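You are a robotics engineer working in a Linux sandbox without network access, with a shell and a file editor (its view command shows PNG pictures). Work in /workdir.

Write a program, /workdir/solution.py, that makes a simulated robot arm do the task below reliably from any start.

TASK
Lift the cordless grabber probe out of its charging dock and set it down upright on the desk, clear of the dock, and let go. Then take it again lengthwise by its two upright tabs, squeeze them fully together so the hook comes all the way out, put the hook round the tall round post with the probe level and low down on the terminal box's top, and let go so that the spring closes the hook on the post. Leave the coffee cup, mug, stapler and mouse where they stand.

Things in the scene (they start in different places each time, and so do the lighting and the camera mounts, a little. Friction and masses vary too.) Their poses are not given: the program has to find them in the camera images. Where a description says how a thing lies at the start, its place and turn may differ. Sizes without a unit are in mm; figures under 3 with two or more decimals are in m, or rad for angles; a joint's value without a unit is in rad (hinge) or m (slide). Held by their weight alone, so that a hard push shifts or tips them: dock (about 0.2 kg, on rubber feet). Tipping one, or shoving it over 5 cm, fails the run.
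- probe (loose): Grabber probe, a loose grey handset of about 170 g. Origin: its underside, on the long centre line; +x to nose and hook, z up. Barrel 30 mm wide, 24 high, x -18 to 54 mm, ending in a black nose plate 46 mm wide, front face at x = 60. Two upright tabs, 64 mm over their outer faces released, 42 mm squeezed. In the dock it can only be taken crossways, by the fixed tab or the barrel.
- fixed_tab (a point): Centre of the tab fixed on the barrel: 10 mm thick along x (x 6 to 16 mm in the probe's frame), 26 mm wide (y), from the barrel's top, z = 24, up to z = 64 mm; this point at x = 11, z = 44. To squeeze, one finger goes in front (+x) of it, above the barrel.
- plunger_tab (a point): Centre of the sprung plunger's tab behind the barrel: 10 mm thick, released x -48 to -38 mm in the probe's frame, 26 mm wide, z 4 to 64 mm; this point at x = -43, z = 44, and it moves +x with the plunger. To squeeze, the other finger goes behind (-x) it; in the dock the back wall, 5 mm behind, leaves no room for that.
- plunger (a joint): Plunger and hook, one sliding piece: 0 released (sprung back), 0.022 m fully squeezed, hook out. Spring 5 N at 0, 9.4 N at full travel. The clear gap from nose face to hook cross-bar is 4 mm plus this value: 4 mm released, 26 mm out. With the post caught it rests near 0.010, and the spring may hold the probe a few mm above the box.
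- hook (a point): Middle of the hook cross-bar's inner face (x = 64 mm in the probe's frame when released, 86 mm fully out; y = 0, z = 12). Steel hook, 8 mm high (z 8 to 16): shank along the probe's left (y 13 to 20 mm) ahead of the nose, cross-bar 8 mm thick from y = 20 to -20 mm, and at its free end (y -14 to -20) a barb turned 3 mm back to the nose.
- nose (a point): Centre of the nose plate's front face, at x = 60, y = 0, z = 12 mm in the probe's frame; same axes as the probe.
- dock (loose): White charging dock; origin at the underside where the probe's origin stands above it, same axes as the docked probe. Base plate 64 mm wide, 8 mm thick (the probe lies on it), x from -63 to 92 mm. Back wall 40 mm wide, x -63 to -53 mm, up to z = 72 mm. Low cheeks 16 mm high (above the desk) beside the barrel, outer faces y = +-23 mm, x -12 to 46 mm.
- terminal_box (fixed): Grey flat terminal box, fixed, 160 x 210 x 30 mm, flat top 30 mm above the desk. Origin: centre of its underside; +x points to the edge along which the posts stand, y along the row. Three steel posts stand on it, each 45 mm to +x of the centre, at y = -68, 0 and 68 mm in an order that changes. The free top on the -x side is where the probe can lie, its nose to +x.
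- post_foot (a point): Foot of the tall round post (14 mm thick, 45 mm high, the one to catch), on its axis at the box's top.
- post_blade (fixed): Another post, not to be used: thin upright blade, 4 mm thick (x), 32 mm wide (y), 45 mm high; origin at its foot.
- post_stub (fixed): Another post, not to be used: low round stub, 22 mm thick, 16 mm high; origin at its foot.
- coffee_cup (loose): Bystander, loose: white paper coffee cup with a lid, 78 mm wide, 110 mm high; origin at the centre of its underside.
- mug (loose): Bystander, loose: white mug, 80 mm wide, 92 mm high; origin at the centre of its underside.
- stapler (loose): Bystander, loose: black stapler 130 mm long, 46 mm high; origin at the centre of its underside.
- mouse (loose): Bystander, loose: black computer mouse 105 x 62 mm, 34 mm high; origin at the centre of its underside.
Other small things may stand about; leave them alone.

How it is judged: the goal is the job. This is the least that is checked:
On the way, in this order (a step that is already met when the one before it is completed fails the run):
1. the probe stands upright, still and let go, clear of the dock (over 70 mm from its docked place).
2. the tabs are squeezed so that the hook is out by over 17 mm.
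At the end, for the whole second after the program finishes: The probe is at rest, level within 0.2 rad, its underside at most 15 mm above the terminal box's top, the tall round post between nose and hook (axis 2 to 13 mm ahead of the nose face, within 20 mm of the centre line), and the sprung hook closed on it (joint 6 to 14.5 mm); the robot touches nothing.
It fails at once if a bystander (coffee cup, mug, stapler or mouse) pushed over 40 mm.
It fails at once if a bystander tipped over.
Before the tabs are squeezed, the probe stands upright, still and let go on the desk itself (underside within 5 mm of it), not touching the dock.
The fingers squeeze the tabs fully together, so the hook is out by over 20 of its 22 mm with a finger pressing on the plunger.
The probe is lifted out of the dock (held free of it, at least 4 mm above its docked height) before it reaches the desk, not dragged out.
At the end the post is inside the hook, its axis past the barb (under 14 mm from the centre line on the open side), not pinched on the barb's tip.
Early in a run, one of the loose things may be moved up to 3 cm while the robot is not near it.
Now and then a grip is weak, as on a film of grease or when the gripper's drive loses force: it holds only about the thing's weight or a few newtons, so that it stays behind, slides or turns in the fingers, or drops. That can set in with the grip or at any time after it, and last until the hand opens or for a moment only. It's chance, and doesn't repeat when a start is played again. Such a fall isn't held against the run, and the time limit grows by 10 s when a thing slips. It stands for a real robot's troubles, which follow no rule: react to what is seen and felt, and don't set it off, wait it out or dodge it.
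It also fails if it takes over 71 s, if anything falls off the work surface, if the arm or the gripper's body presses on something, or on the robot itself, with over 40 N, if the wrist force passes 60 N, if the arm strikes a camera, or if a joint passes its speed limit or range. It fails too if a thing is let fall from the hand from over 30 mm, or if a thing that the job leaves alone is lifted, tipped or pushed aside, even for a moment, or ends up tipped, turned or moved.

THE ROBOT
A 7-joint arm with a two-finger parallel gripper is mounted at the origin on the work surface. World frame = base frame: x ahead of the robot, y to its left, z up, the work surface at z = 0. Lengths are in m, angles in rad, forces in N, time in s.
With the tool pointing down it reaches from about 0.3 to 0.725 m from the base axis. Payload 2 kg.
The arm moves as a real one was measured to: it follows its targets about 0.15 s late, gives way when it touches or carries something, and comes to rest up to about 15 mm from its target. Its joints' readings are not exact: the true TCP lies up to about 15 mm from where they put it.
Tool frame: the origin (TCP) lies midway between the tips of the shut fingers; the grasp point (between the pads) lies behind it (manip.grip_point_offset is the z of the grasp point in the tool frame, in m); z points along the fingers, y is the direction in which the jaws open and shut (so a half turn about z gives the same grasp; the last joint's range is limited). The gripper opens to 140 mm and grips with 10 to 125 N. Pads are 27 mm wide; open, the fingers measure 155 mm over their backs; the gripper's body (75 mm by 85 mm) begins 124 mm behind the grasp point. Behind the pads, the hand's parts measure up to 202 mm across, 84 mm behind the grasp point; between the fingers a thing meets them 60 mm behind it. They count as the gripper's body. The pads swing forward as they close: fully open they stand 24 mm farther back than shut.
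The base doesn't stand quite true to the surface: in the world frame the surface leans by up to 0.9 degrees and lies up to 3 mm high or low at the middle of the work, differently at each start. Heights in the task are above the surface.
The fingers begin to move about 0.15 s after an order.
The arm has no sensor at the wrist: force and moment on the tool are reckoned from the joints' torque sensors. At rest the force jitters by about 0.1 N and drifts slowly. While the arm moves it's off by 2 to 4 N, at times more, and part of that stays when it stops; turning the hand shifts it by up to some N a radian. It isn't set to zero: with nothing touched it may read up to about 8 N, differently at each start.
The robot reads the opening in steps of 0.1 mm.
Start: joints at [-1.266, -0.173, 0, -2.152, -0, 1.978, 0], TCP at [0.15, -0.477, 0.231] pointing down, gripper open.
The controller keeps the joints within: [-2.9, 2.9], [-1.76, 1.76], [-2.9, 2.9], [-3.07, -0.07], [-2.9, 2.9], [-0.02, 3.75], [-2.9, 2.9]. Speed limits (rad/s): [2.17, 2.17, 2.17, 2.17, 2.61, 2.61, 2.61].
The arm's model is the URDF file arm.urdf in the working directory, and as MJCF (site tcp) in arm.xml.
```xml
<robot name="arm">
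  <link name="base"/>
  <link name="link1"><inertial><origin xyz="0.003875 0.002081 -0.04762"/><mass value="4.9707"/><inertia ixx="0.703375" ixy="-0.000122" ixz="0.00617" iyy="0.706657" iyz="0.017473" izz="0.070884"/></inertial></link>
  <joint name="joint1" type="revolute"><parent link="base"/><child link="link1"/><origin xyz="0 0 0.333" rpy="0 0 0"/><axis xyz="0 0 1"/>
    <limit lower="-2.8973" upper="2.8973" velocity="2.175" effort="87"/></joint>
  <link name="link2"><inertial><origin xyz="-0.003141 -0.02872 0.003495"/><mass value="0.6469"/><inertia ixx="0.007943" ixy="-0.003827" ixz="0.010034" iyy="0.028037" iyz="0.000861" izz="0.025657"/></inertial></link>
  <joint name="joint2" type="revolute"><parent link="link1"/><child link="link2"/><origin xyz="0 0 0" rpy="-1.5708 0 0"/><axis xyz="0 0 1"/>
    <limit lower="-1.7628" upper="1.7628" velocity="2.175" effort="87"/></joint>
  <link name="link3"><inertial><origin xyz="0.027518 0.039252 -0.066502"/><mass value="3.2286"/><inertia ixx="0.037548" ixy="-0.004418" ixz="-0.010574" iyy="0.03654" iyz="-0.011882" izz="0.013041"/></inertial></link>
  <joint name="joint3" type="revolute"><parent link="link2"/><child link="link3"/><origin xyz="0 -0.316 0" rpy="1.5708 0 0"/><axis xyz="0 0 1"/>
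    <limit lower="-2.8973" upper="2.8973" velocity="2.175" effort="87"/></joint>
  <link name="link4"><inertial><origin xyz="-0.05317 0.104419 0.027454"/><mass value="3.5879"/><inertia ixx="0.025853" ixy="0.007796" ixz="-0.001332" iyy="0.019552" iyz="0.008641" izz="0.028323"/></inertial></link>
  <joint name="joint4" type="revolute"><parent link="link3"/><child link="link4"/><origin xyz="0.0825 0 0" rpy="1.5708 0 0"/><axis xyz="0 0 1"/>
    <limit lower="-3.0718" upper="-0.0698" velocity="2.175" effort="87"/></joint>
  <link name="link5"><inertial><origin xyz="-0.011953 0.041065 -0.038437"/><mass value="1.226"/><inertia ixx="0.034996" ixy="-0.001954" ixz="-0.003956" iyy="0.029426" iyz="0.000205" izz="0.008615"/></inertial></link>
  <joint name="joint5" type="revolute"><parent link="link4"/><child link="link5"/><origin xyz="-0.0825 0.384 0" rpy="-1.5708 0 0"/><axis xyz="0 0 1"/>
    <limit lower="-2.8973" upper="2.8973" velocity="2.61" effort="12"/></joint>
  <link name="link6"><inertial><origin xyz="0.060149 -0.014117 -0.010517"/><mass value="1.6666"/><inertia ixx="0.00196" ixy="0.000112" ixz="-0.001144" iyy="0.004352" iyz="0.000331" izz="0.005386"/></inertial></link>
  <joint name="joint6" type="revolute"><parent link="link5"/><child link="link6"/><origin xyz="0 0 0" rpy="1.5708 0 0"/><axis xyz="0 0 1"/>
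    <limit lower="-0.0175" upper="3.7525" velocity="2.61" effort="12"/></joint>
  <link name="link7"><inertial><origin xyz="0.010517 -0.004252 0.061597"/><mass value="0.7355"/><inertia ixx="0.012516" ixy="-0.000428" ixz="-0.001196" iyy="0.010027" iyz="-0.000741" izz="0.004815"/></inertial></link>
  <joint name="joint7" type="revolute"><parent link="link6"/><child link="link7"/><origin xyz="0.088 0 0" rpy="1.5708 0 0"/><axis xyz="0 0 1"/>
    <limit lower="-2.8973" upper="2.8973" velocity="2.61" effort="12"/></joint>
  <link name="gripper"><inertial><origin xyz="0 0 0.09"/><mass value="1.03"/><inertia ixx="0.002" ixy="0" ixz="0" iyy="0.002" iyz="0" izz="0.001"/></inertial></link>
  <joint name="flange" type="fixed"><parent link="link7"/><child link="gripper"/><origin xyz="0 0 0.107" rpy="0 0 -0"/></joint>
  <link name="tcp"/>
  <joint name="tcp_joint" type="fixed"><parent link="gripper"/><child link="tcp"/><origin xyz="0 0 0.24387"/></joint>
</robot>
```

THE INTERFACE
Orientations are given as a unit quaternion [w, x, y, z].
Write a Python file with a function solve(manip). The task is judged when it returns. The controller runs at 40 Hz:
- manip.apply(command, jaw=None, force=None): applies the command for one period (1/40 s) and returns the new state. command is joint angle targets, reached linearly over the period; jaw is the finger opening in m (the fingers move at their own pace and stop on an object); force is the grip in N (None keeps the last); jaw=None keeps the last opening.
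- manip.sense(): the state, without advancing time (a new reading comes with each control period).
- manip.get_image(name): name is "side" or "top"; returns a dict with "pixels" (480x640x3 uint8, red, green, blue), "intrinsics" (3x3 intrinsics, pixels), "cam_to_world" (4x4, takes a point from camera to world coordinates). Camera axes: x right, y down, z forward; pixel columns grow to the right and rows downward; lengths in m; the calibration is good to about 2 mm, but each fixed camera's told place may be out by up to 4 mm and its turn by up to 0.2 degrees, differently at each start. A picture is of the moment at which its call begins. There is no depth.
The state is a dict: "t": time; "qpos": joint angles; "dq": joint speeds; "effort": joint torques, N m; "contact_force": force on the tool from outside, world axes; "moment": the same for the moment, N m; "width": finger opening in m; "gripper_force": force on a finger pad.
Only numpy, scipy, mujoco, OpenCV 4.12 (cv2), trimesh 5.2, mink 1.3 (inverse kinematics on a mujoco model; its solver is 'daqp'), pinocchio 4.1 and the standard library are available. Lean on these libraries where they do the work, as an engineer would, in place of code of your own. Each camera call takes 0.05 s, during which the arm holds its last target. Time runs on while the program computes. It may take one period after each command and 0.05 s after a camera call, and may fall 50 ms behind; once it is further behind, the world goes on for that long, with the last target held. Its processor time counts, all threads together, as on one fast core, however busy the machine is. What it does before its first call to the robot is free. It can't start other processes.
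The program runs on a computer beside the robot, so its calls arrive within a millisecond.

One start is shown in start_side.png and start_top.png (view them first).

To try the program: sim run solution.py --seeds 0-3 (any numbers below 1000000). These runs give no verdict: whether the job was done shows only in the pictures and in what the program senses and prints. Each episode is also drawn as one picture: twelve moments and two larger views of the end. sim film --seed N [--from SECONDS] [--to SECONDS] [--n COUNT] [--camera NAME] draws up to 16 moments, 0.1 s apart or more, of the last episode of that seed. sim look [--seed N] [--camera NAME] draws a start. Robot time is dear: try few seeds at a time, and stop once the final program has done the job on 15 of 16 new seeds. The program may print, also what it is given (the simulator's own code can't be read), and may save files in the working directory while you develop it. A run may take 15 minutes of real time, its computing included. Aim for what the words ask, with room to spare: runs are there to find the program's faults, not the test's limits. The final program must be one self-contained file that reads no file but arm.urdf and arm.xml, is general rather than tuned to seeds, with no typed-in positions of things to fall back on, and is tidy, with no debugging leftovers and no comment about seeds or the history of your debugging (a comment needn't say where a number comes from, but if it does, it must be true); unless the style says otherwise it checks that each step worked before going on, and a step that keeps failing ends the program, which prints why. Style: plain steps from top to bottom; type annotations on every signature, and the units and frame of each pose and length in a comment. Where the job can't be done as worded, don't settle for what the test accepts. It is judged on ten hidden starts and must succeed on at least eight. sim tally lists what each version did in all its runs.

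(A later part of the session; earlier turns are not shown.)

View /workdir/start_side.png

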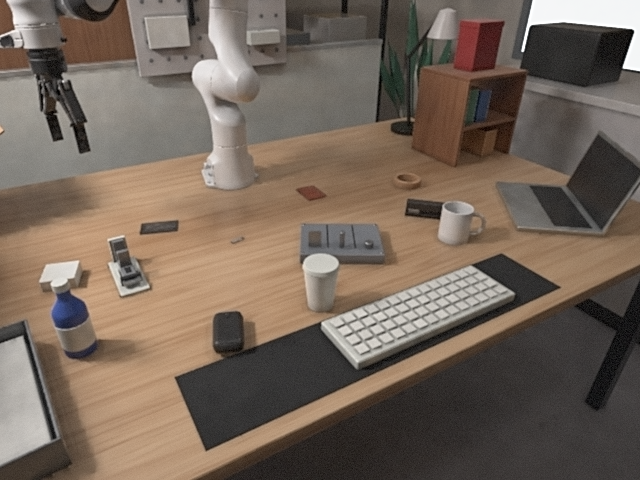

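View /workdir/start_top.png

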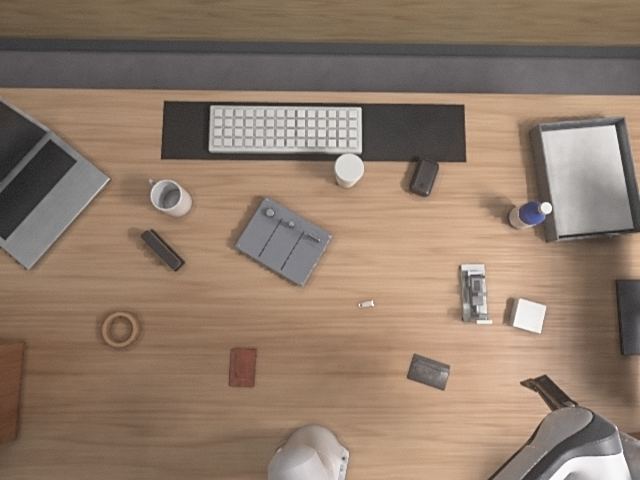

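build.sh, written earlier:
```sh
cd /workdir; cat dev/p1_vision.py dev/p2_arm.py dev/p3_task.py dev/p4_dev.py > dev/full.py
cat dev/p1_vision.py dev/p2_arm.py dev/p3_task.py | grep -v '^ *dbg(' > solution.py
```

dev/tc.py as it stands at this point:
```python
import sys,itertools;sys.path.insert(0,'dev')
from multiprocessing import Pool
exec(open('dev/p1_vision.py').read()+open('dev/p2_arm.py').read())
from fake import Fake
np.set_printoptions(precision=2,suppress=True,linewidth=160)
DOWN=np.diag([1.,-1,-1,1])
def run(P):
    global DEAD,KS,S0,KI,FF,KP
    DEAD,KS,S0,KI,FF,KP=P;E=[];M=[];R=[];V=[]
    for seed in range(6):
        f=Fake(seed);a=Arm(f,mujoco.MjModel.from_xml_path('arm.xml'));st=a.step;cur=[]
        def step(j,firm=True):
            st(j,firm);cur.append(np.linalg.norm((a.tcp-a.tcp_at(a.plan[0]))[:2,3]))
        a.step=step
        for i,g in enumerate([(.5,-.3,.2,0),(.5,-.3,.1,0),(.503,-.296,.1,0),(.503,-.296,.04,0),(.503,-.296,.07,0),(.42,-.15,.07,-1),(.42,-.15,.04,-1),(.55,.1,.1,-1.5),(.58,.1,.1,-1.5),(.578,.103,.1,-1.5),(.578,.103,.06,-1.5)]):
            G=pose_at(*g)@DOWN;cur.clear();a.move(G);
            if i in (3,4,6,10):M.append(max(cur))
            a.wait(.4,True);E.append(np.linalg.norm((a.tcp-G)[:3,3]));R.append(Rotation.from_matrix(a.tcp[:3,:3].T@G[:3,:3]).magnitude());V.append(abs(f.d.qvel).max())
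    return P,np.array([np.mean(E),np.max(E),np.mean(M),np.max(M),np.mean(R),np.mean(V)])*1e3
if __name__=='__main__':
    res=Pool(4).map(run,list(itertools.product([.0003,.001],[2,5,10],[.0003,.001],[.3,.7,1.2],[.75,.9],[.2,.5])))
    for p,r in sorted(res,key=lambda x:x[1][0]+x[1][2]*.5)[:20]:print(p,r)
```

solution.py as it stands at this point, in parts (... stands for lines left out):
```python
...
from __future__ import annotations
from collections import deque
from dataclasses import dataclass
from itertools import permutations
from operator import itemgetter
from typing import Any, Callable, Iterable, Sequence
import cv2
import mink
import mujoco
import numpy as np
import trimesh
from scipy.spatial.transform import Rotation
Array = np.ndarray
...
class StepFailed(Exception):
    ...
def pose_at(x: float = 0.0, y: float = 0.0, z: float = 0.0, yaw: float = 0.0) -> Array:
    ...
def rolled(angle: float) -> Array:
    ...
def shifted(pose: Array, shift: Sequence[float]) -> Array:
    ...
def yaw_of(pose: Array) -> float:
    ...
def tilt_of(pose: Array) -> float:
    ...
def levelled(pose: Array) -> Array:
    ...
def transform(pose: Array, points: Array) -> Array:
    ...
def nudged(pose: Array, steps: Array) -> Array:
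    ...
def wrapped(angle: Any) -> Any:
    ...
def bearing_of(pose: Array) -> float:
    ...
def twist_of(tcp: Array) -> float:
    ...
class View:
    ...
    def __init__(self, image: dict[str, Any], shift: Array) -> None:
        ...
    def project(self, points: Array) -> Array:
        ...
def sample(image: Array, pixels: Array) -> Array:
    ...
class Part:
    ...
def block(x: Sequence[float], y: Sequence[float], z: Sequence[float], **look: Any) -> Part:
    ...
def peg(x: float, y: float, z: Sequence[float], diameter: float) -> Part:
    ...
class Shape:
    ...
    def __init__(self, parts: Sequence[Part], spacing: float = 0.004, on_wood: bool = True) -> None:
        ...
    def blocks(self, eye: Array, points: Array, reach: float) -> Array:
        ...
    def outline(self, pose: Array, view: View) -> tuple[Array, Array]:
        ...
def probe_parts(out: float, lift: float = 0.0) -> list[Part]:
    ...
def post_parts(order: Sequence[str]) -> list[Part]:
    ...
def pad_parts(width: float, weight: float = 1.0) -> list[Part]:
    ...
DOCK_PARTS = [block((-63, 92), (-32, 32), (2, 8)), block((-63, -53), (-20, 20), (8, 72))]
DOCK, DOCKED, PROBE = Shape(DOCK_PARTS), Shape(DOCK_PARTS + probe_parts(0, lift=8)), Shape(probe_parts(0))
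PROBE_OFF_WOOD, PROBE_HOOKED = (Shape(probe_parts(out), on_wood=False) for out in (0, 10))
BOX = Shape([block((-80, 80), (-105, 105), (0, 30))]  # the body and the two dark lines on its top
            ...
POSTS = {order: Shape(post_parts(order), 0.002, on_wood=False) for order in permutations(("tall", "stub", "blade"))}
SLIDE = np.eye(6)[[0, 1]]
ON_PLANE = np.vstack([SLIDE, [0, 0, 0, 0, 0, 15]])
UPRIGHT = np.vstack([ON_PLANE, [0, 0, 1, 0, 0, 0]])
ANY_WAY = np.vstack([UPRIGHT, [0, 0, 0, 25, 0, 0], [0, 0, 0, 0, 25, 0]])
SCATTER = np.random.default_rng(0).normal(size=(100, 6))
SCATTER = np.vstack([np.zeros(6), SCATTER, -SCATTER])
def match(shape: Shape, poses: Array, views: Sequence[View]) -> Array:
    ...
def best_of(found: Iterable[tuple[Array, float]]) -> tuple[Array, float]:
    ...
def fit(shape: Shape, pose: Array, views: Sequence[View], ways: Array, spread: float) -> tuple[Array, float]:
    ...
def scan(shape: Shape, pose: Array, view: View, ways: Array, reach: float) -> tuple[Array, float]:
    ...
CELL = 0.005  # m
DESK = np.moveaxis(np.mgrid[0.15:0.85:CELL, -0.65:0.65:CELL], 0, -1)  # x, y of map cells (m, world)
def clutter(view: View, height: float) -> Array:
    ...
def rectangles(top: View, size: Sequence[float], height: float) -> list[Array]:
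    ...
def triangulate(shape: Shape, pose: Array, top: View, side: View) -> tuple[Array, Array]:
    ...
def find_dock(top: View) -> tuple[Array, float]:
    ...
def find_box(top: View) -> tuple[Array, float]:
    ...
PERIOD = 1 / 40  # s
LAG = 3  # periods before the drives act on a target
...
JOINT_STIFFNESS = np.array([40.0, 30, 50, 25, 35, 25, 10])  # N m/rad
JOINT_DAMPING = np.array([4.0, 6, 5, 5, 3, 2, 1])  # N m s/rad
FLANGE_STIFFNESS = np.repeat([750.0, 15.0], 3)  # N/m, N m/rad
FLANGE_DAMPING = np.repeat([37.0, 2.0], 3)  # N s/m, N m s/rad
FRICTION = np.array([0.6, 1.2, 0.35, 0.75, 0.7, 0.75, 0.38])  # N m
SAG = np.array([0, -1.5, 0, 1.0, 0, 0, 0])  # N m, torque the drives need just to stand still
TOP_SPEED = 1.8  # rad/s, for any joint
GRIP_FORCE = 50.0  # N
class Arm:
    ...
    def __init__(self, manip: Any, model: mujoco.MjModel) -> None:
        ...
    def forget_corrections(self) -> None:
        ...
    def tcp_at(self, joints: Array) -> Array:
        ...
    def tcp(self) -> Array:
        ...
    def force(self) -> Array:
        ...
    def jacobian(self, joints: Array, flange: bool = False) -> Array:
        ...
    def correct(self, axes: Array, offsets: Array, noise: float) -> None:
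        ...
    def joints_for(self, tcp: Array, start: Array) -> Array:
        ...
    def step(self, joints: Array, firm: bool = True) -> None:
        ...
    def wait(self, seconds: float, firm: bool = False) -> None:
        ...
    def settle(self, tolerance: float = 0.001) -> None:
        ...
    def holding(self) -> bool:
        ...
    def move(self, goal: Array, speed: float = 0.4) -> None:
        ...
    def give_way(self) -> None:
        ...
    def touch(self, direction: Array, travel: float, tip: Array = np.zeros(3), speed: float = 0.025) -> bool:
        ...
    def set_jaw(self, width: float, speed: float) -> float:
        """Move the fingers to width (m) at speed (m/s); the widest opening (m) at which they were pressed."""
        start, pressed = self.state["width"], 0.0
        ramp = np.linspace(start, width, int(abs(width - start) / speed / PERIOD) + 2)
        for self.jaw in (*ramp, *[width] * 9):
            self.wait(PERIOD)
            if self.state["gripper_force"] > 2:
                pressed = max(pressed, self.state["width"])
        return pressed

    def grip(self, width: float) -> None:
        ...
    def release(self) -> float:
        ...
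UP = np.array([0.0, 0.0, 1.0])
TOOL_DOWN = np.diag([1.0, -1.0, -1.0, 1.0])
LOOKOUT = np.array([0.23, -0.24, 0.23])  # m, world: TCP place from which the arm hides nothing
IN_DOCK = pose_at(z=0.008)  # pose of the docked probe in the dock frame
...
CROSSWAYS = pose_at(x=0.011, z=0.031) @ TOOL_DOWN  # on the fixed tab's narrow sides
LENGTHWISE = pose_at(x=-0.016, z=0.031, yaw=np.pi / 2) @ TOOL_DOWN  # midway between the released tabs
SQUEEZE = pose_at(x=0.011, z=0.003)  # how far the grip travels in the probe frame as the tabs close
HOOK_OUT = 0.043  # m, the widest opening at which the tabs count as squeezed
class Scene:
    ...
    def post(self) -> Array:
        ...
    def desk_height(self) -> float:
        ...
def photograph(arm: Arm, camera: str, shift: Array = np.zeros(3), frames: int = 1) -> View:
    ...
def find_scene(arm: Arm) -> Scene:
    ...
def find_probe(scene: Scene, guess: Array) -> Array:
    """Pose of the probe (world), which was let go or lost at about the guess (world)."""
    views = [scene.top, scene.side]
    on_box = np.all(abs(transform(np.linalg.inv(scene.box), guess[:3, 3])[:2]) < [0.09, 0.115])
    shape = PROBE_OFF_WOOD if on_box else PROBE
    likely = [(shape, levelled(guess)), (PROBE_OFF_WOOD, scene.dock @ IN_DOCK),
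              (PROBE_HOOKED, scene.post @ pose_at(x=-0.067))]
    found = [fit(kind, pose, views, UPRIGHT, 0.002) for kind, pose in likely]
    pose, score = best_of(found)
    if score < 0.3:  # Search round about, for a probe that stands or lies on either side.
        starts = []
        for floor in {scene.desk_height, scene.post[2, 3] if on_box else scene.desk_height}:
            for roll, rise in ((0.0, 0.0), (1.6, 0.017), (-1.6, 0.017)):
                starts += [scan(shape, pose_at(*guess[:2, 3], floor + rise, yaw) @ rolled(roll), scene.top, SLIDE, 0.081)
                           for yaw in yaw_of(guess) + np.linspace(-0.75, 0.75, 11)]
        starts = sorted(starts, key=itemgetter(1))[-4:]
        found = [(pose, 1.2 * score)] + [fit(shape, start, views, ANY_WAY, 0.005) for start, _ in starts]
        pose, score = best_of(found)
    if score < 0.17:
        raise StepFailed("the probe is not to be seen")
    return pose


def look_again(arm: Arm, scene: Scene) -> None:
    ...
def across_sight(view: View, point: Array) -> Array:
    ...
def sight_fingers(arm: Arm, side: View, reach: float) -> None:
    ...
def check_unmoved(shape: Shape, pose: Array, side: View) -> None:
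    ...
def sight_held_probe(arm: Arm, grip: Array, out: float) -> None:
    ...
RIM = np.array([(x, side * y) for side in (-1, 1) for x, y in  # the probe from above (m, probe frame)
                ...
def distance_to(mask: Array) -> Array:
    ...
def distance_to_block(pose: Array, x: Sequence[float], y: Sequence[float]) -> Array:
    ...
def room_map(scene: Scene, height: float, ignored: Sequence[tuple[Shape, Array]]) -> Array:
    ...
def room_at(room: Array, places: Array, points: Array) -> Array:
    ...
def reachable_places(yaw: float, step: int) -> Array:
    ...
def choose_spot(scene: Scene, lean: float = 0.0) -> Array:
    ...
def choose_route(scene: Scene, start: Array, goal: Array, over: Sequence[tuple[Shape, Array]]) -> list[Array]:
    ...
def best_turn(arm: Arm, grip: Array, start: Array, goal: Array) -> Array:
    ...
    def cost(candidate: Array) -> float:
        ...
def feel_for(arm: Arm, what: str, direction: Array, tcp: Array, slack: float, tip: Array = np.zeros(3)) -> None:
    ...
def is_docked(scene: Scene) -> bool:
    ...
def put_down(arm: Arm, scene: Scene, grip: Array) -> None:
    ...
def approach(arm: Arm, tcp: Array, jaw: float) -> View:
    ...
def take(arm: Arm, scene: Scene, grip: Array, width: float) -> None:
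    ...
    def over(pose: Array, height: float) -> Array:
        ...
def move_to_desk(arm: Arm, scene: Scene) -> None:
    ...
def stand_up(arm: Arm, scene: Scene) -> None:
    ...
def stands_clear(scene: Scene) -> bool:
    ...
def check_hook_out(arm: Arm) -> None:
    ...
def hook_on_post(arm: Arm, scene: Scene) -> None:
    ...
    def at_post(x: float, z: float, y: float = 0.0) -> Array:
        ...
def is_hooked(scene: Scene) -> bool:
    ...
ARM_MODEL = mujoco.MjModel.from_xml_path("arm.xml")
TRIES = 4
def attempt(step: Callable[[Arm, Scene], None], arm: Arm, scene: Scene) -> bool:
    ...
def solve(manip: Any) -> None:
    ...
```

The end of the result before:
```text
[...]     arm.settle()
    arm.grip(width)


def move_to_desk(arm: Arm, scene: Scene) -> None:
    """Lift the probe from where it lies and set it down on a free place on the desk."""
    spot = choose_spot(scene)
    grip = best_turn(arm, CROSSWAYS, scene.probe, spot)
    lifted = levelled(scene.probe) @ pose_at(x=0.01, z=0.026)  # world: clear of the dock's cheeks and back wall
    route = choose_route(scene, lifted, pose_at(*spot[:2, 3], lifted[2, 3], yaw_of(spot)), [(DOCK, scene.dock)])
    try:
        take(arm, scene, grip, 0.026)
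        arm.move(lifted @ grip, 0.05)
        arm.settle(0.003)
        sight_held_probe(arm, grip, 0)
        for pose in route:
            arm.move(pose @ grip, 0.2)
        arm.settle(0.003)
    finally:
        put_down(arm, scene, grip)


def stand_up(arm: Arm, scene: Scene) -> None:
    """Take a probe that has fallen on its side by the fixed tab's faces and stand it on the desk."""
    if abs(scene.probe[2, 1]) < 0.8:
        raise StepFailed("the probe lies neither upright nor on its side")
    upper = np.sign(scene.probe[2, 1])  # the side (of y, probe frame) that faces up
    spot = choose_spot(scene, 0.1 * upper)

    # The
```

```bash
cd /workdir; python3 - <<'E'
def sub(s,a,b):
    assert a in s, a
    return s.replace(a,b)
s=open('dev/p2_arm.py').read()
s=sub(s,"        for self.jaw in (*ramp, *[width] * 9):\n","        for order in (*ramp, *[width] * 9):  # the fingers follow some periods late\n            self.jaw = order\n")
open('dev/p2_arm.py','w').write(s)
s=open('dev/p3_task.py').read()
s=sub(s,'''                starts += [scan(shape, pose_at(*guess[:2, 3], floor + rise, yaw) @ rolled(roll), scene.top, SLIDE, 0.081)
                           for yaw in yaw_of(guess) + np.linspace(-0.75, 0.75, 11)]
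''','''                for yaw in yaw_of(guess) + np.linspace(-0.75, 0.75, 11):
                    centre = pose_at(*guess[:2, 3], floor + rise, yaw) @ rolled(roll)
                    starts.append(scan(shape, centre, scene.top, SLIDE, 0.081))
''')
open('dev/p3_task.py','w').write(s)
E
sh dev/build.sh; sim run solution.py --seeds 100-107
```

```text
seed 100: ran (38.35 s, 1.35 s of it while the program computed)
  peaks (forces smoothed over 0.04 s; joint_speed as a share of its limit): {'wrist_N': 11.1, 'joint_speed': 0.62}
  printed:
    14.7 s: the probe stands on the desk, 171 mm from the dock
    post seen 6.1 mm ahead of the nose and -1.9 mm to its left, probe -1.3 mm above the box
    35.8 s: the probe is hooked on the post
seed 101: ran (38.28 s, 1.23 s of it while the program computed)
  peaks (forces smoothed over 0.04 s; joint_speed as a share of its limit): {'wrist_N': 8.6, 'joint_speed': 0.63}
  printed:
    14.2 s: the probe stands on the desk, 160 mm from the dock
    post seen 9.6 mm ahead of the nose and -2.4 mm to its left, probe -1.7 mm above the box
    35.8 s: the probe is hooked on the post
seed 102: ran (41.15 s, 1.3 s of it while the program computed)
  peaks (forces smoothed over 0.04 s; joint_speed as a share of its limit): {'wrist_N': 7.46, 'joint_speed': 0.64}
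  printed:
    17.0 s: the probe stands on the desk, 265 mm from the dock
    post seen 7.8 mm ahead of the nose and 0.2 mm to its left, probe -1.0 mm above the box
    38.7 s: the probe is hooked on the post
seed 103: ran (38.12 s, 1.27 s of it while the program computed)
  peaks (forces smoothed over 0.04 s; joint_speed as a share of its limit): {'wrist_N': 9.04, 'joint_speed': 0.63}
  printed:
    15.5 s: the probe stands on the desk, 205 mm from the dock
    post seen 6.8 mm ahead of the nose and -0.0 mm to its left, probe 1.6 mm above the box
    35.6 s: the probe is hooked on the post
seed 104: ran (49.58 s, 0.18 s of it while the program computed)
  peaks (forces smoothed over 0.04 s; joint_speed as a share of its limit): {'wrist_N': 6.94, 'joint_speed': 0.64}
  printed:
    6.7 s: poor grip, 20.0 mm with 0 N
    8.5 s: poor grip, 20.0 mm with 0 N
    9.3 s, move_to_desk: the fingers get no firm grip
    26.4 s: the probe stands on the desk, 117 mm from the dock
    post seen 6.3 mm ahead of the nose and 0.4 mm to its left, probe -0.8 mm above the box
    48.2 s: the probe is hooked on the post
seed 105: ran (37.45 s, 0.2 s of it while the program computed)
  peaks (forces smoothed over 0.04 s; joint_speed as a share of its limit): {'wrist_N': 12.72, 'joint_speed': 0.72}
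  printed:
    15.0 s: the probe stands on the desk, 307 mm from the dock
    post seen 6.8 mm ahead of the nose and -0.2 mm to its left, probe 0.1 mm above the box
    36.0 s: the probe is hooked on the post
seed 106: ran (37.53 s, 0.21 s of it while the program computed)
  peaks (forces smoothed over 0.04 s; joint_speed as a share of its limit): {'wrist_N': 7.33, 'joint_speed': 0.64}
  printed:
    14.5 s: the probe stands on the desk, 128 mm from the dock
    post seen 7.8 mm ahead of the nose and -1.2 mm to its left, probe 0.8 mm above the box
    36.1 s: the probe is hooked on the post
seed 107: ran (38.33 s, 1.35 s of it while the program computed)
  peaks (forces smoothed over 0.04 s; joint_speed as a share of its limit): {'wrist_N': 7.27, 'joint_speed': 0.63}
  printed:
    14.6 s: the probe stands on the desk, 212 mm from the dock
    post seen 7.5 mm ahead of the nose and -3.8 mm to its left, probe -2.1 mm above the box
    35.8 s: the probe is hooked on the post
seed 100 drawn, picture: /workdir/pics/film_44_100.png
seed 101 drawn, picture: /workdir/pics/film_44_101.png
seed 102 drawn, picture: /workdir/pics/film_44_102.png
seed 103 drawn, picture: /workdir/pics/film_44_103.png
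seed 104 drawn, picture: /workdir/pics/film_44_104.png
seed 105 drawn, picture: /workdir/pics/film_44_105.png
seed 106 drawn, picture: /workdir/pics/film_44_106.png
seed 107 drawn, picture: /workdir/pics/film_44_107.png
8 run
```

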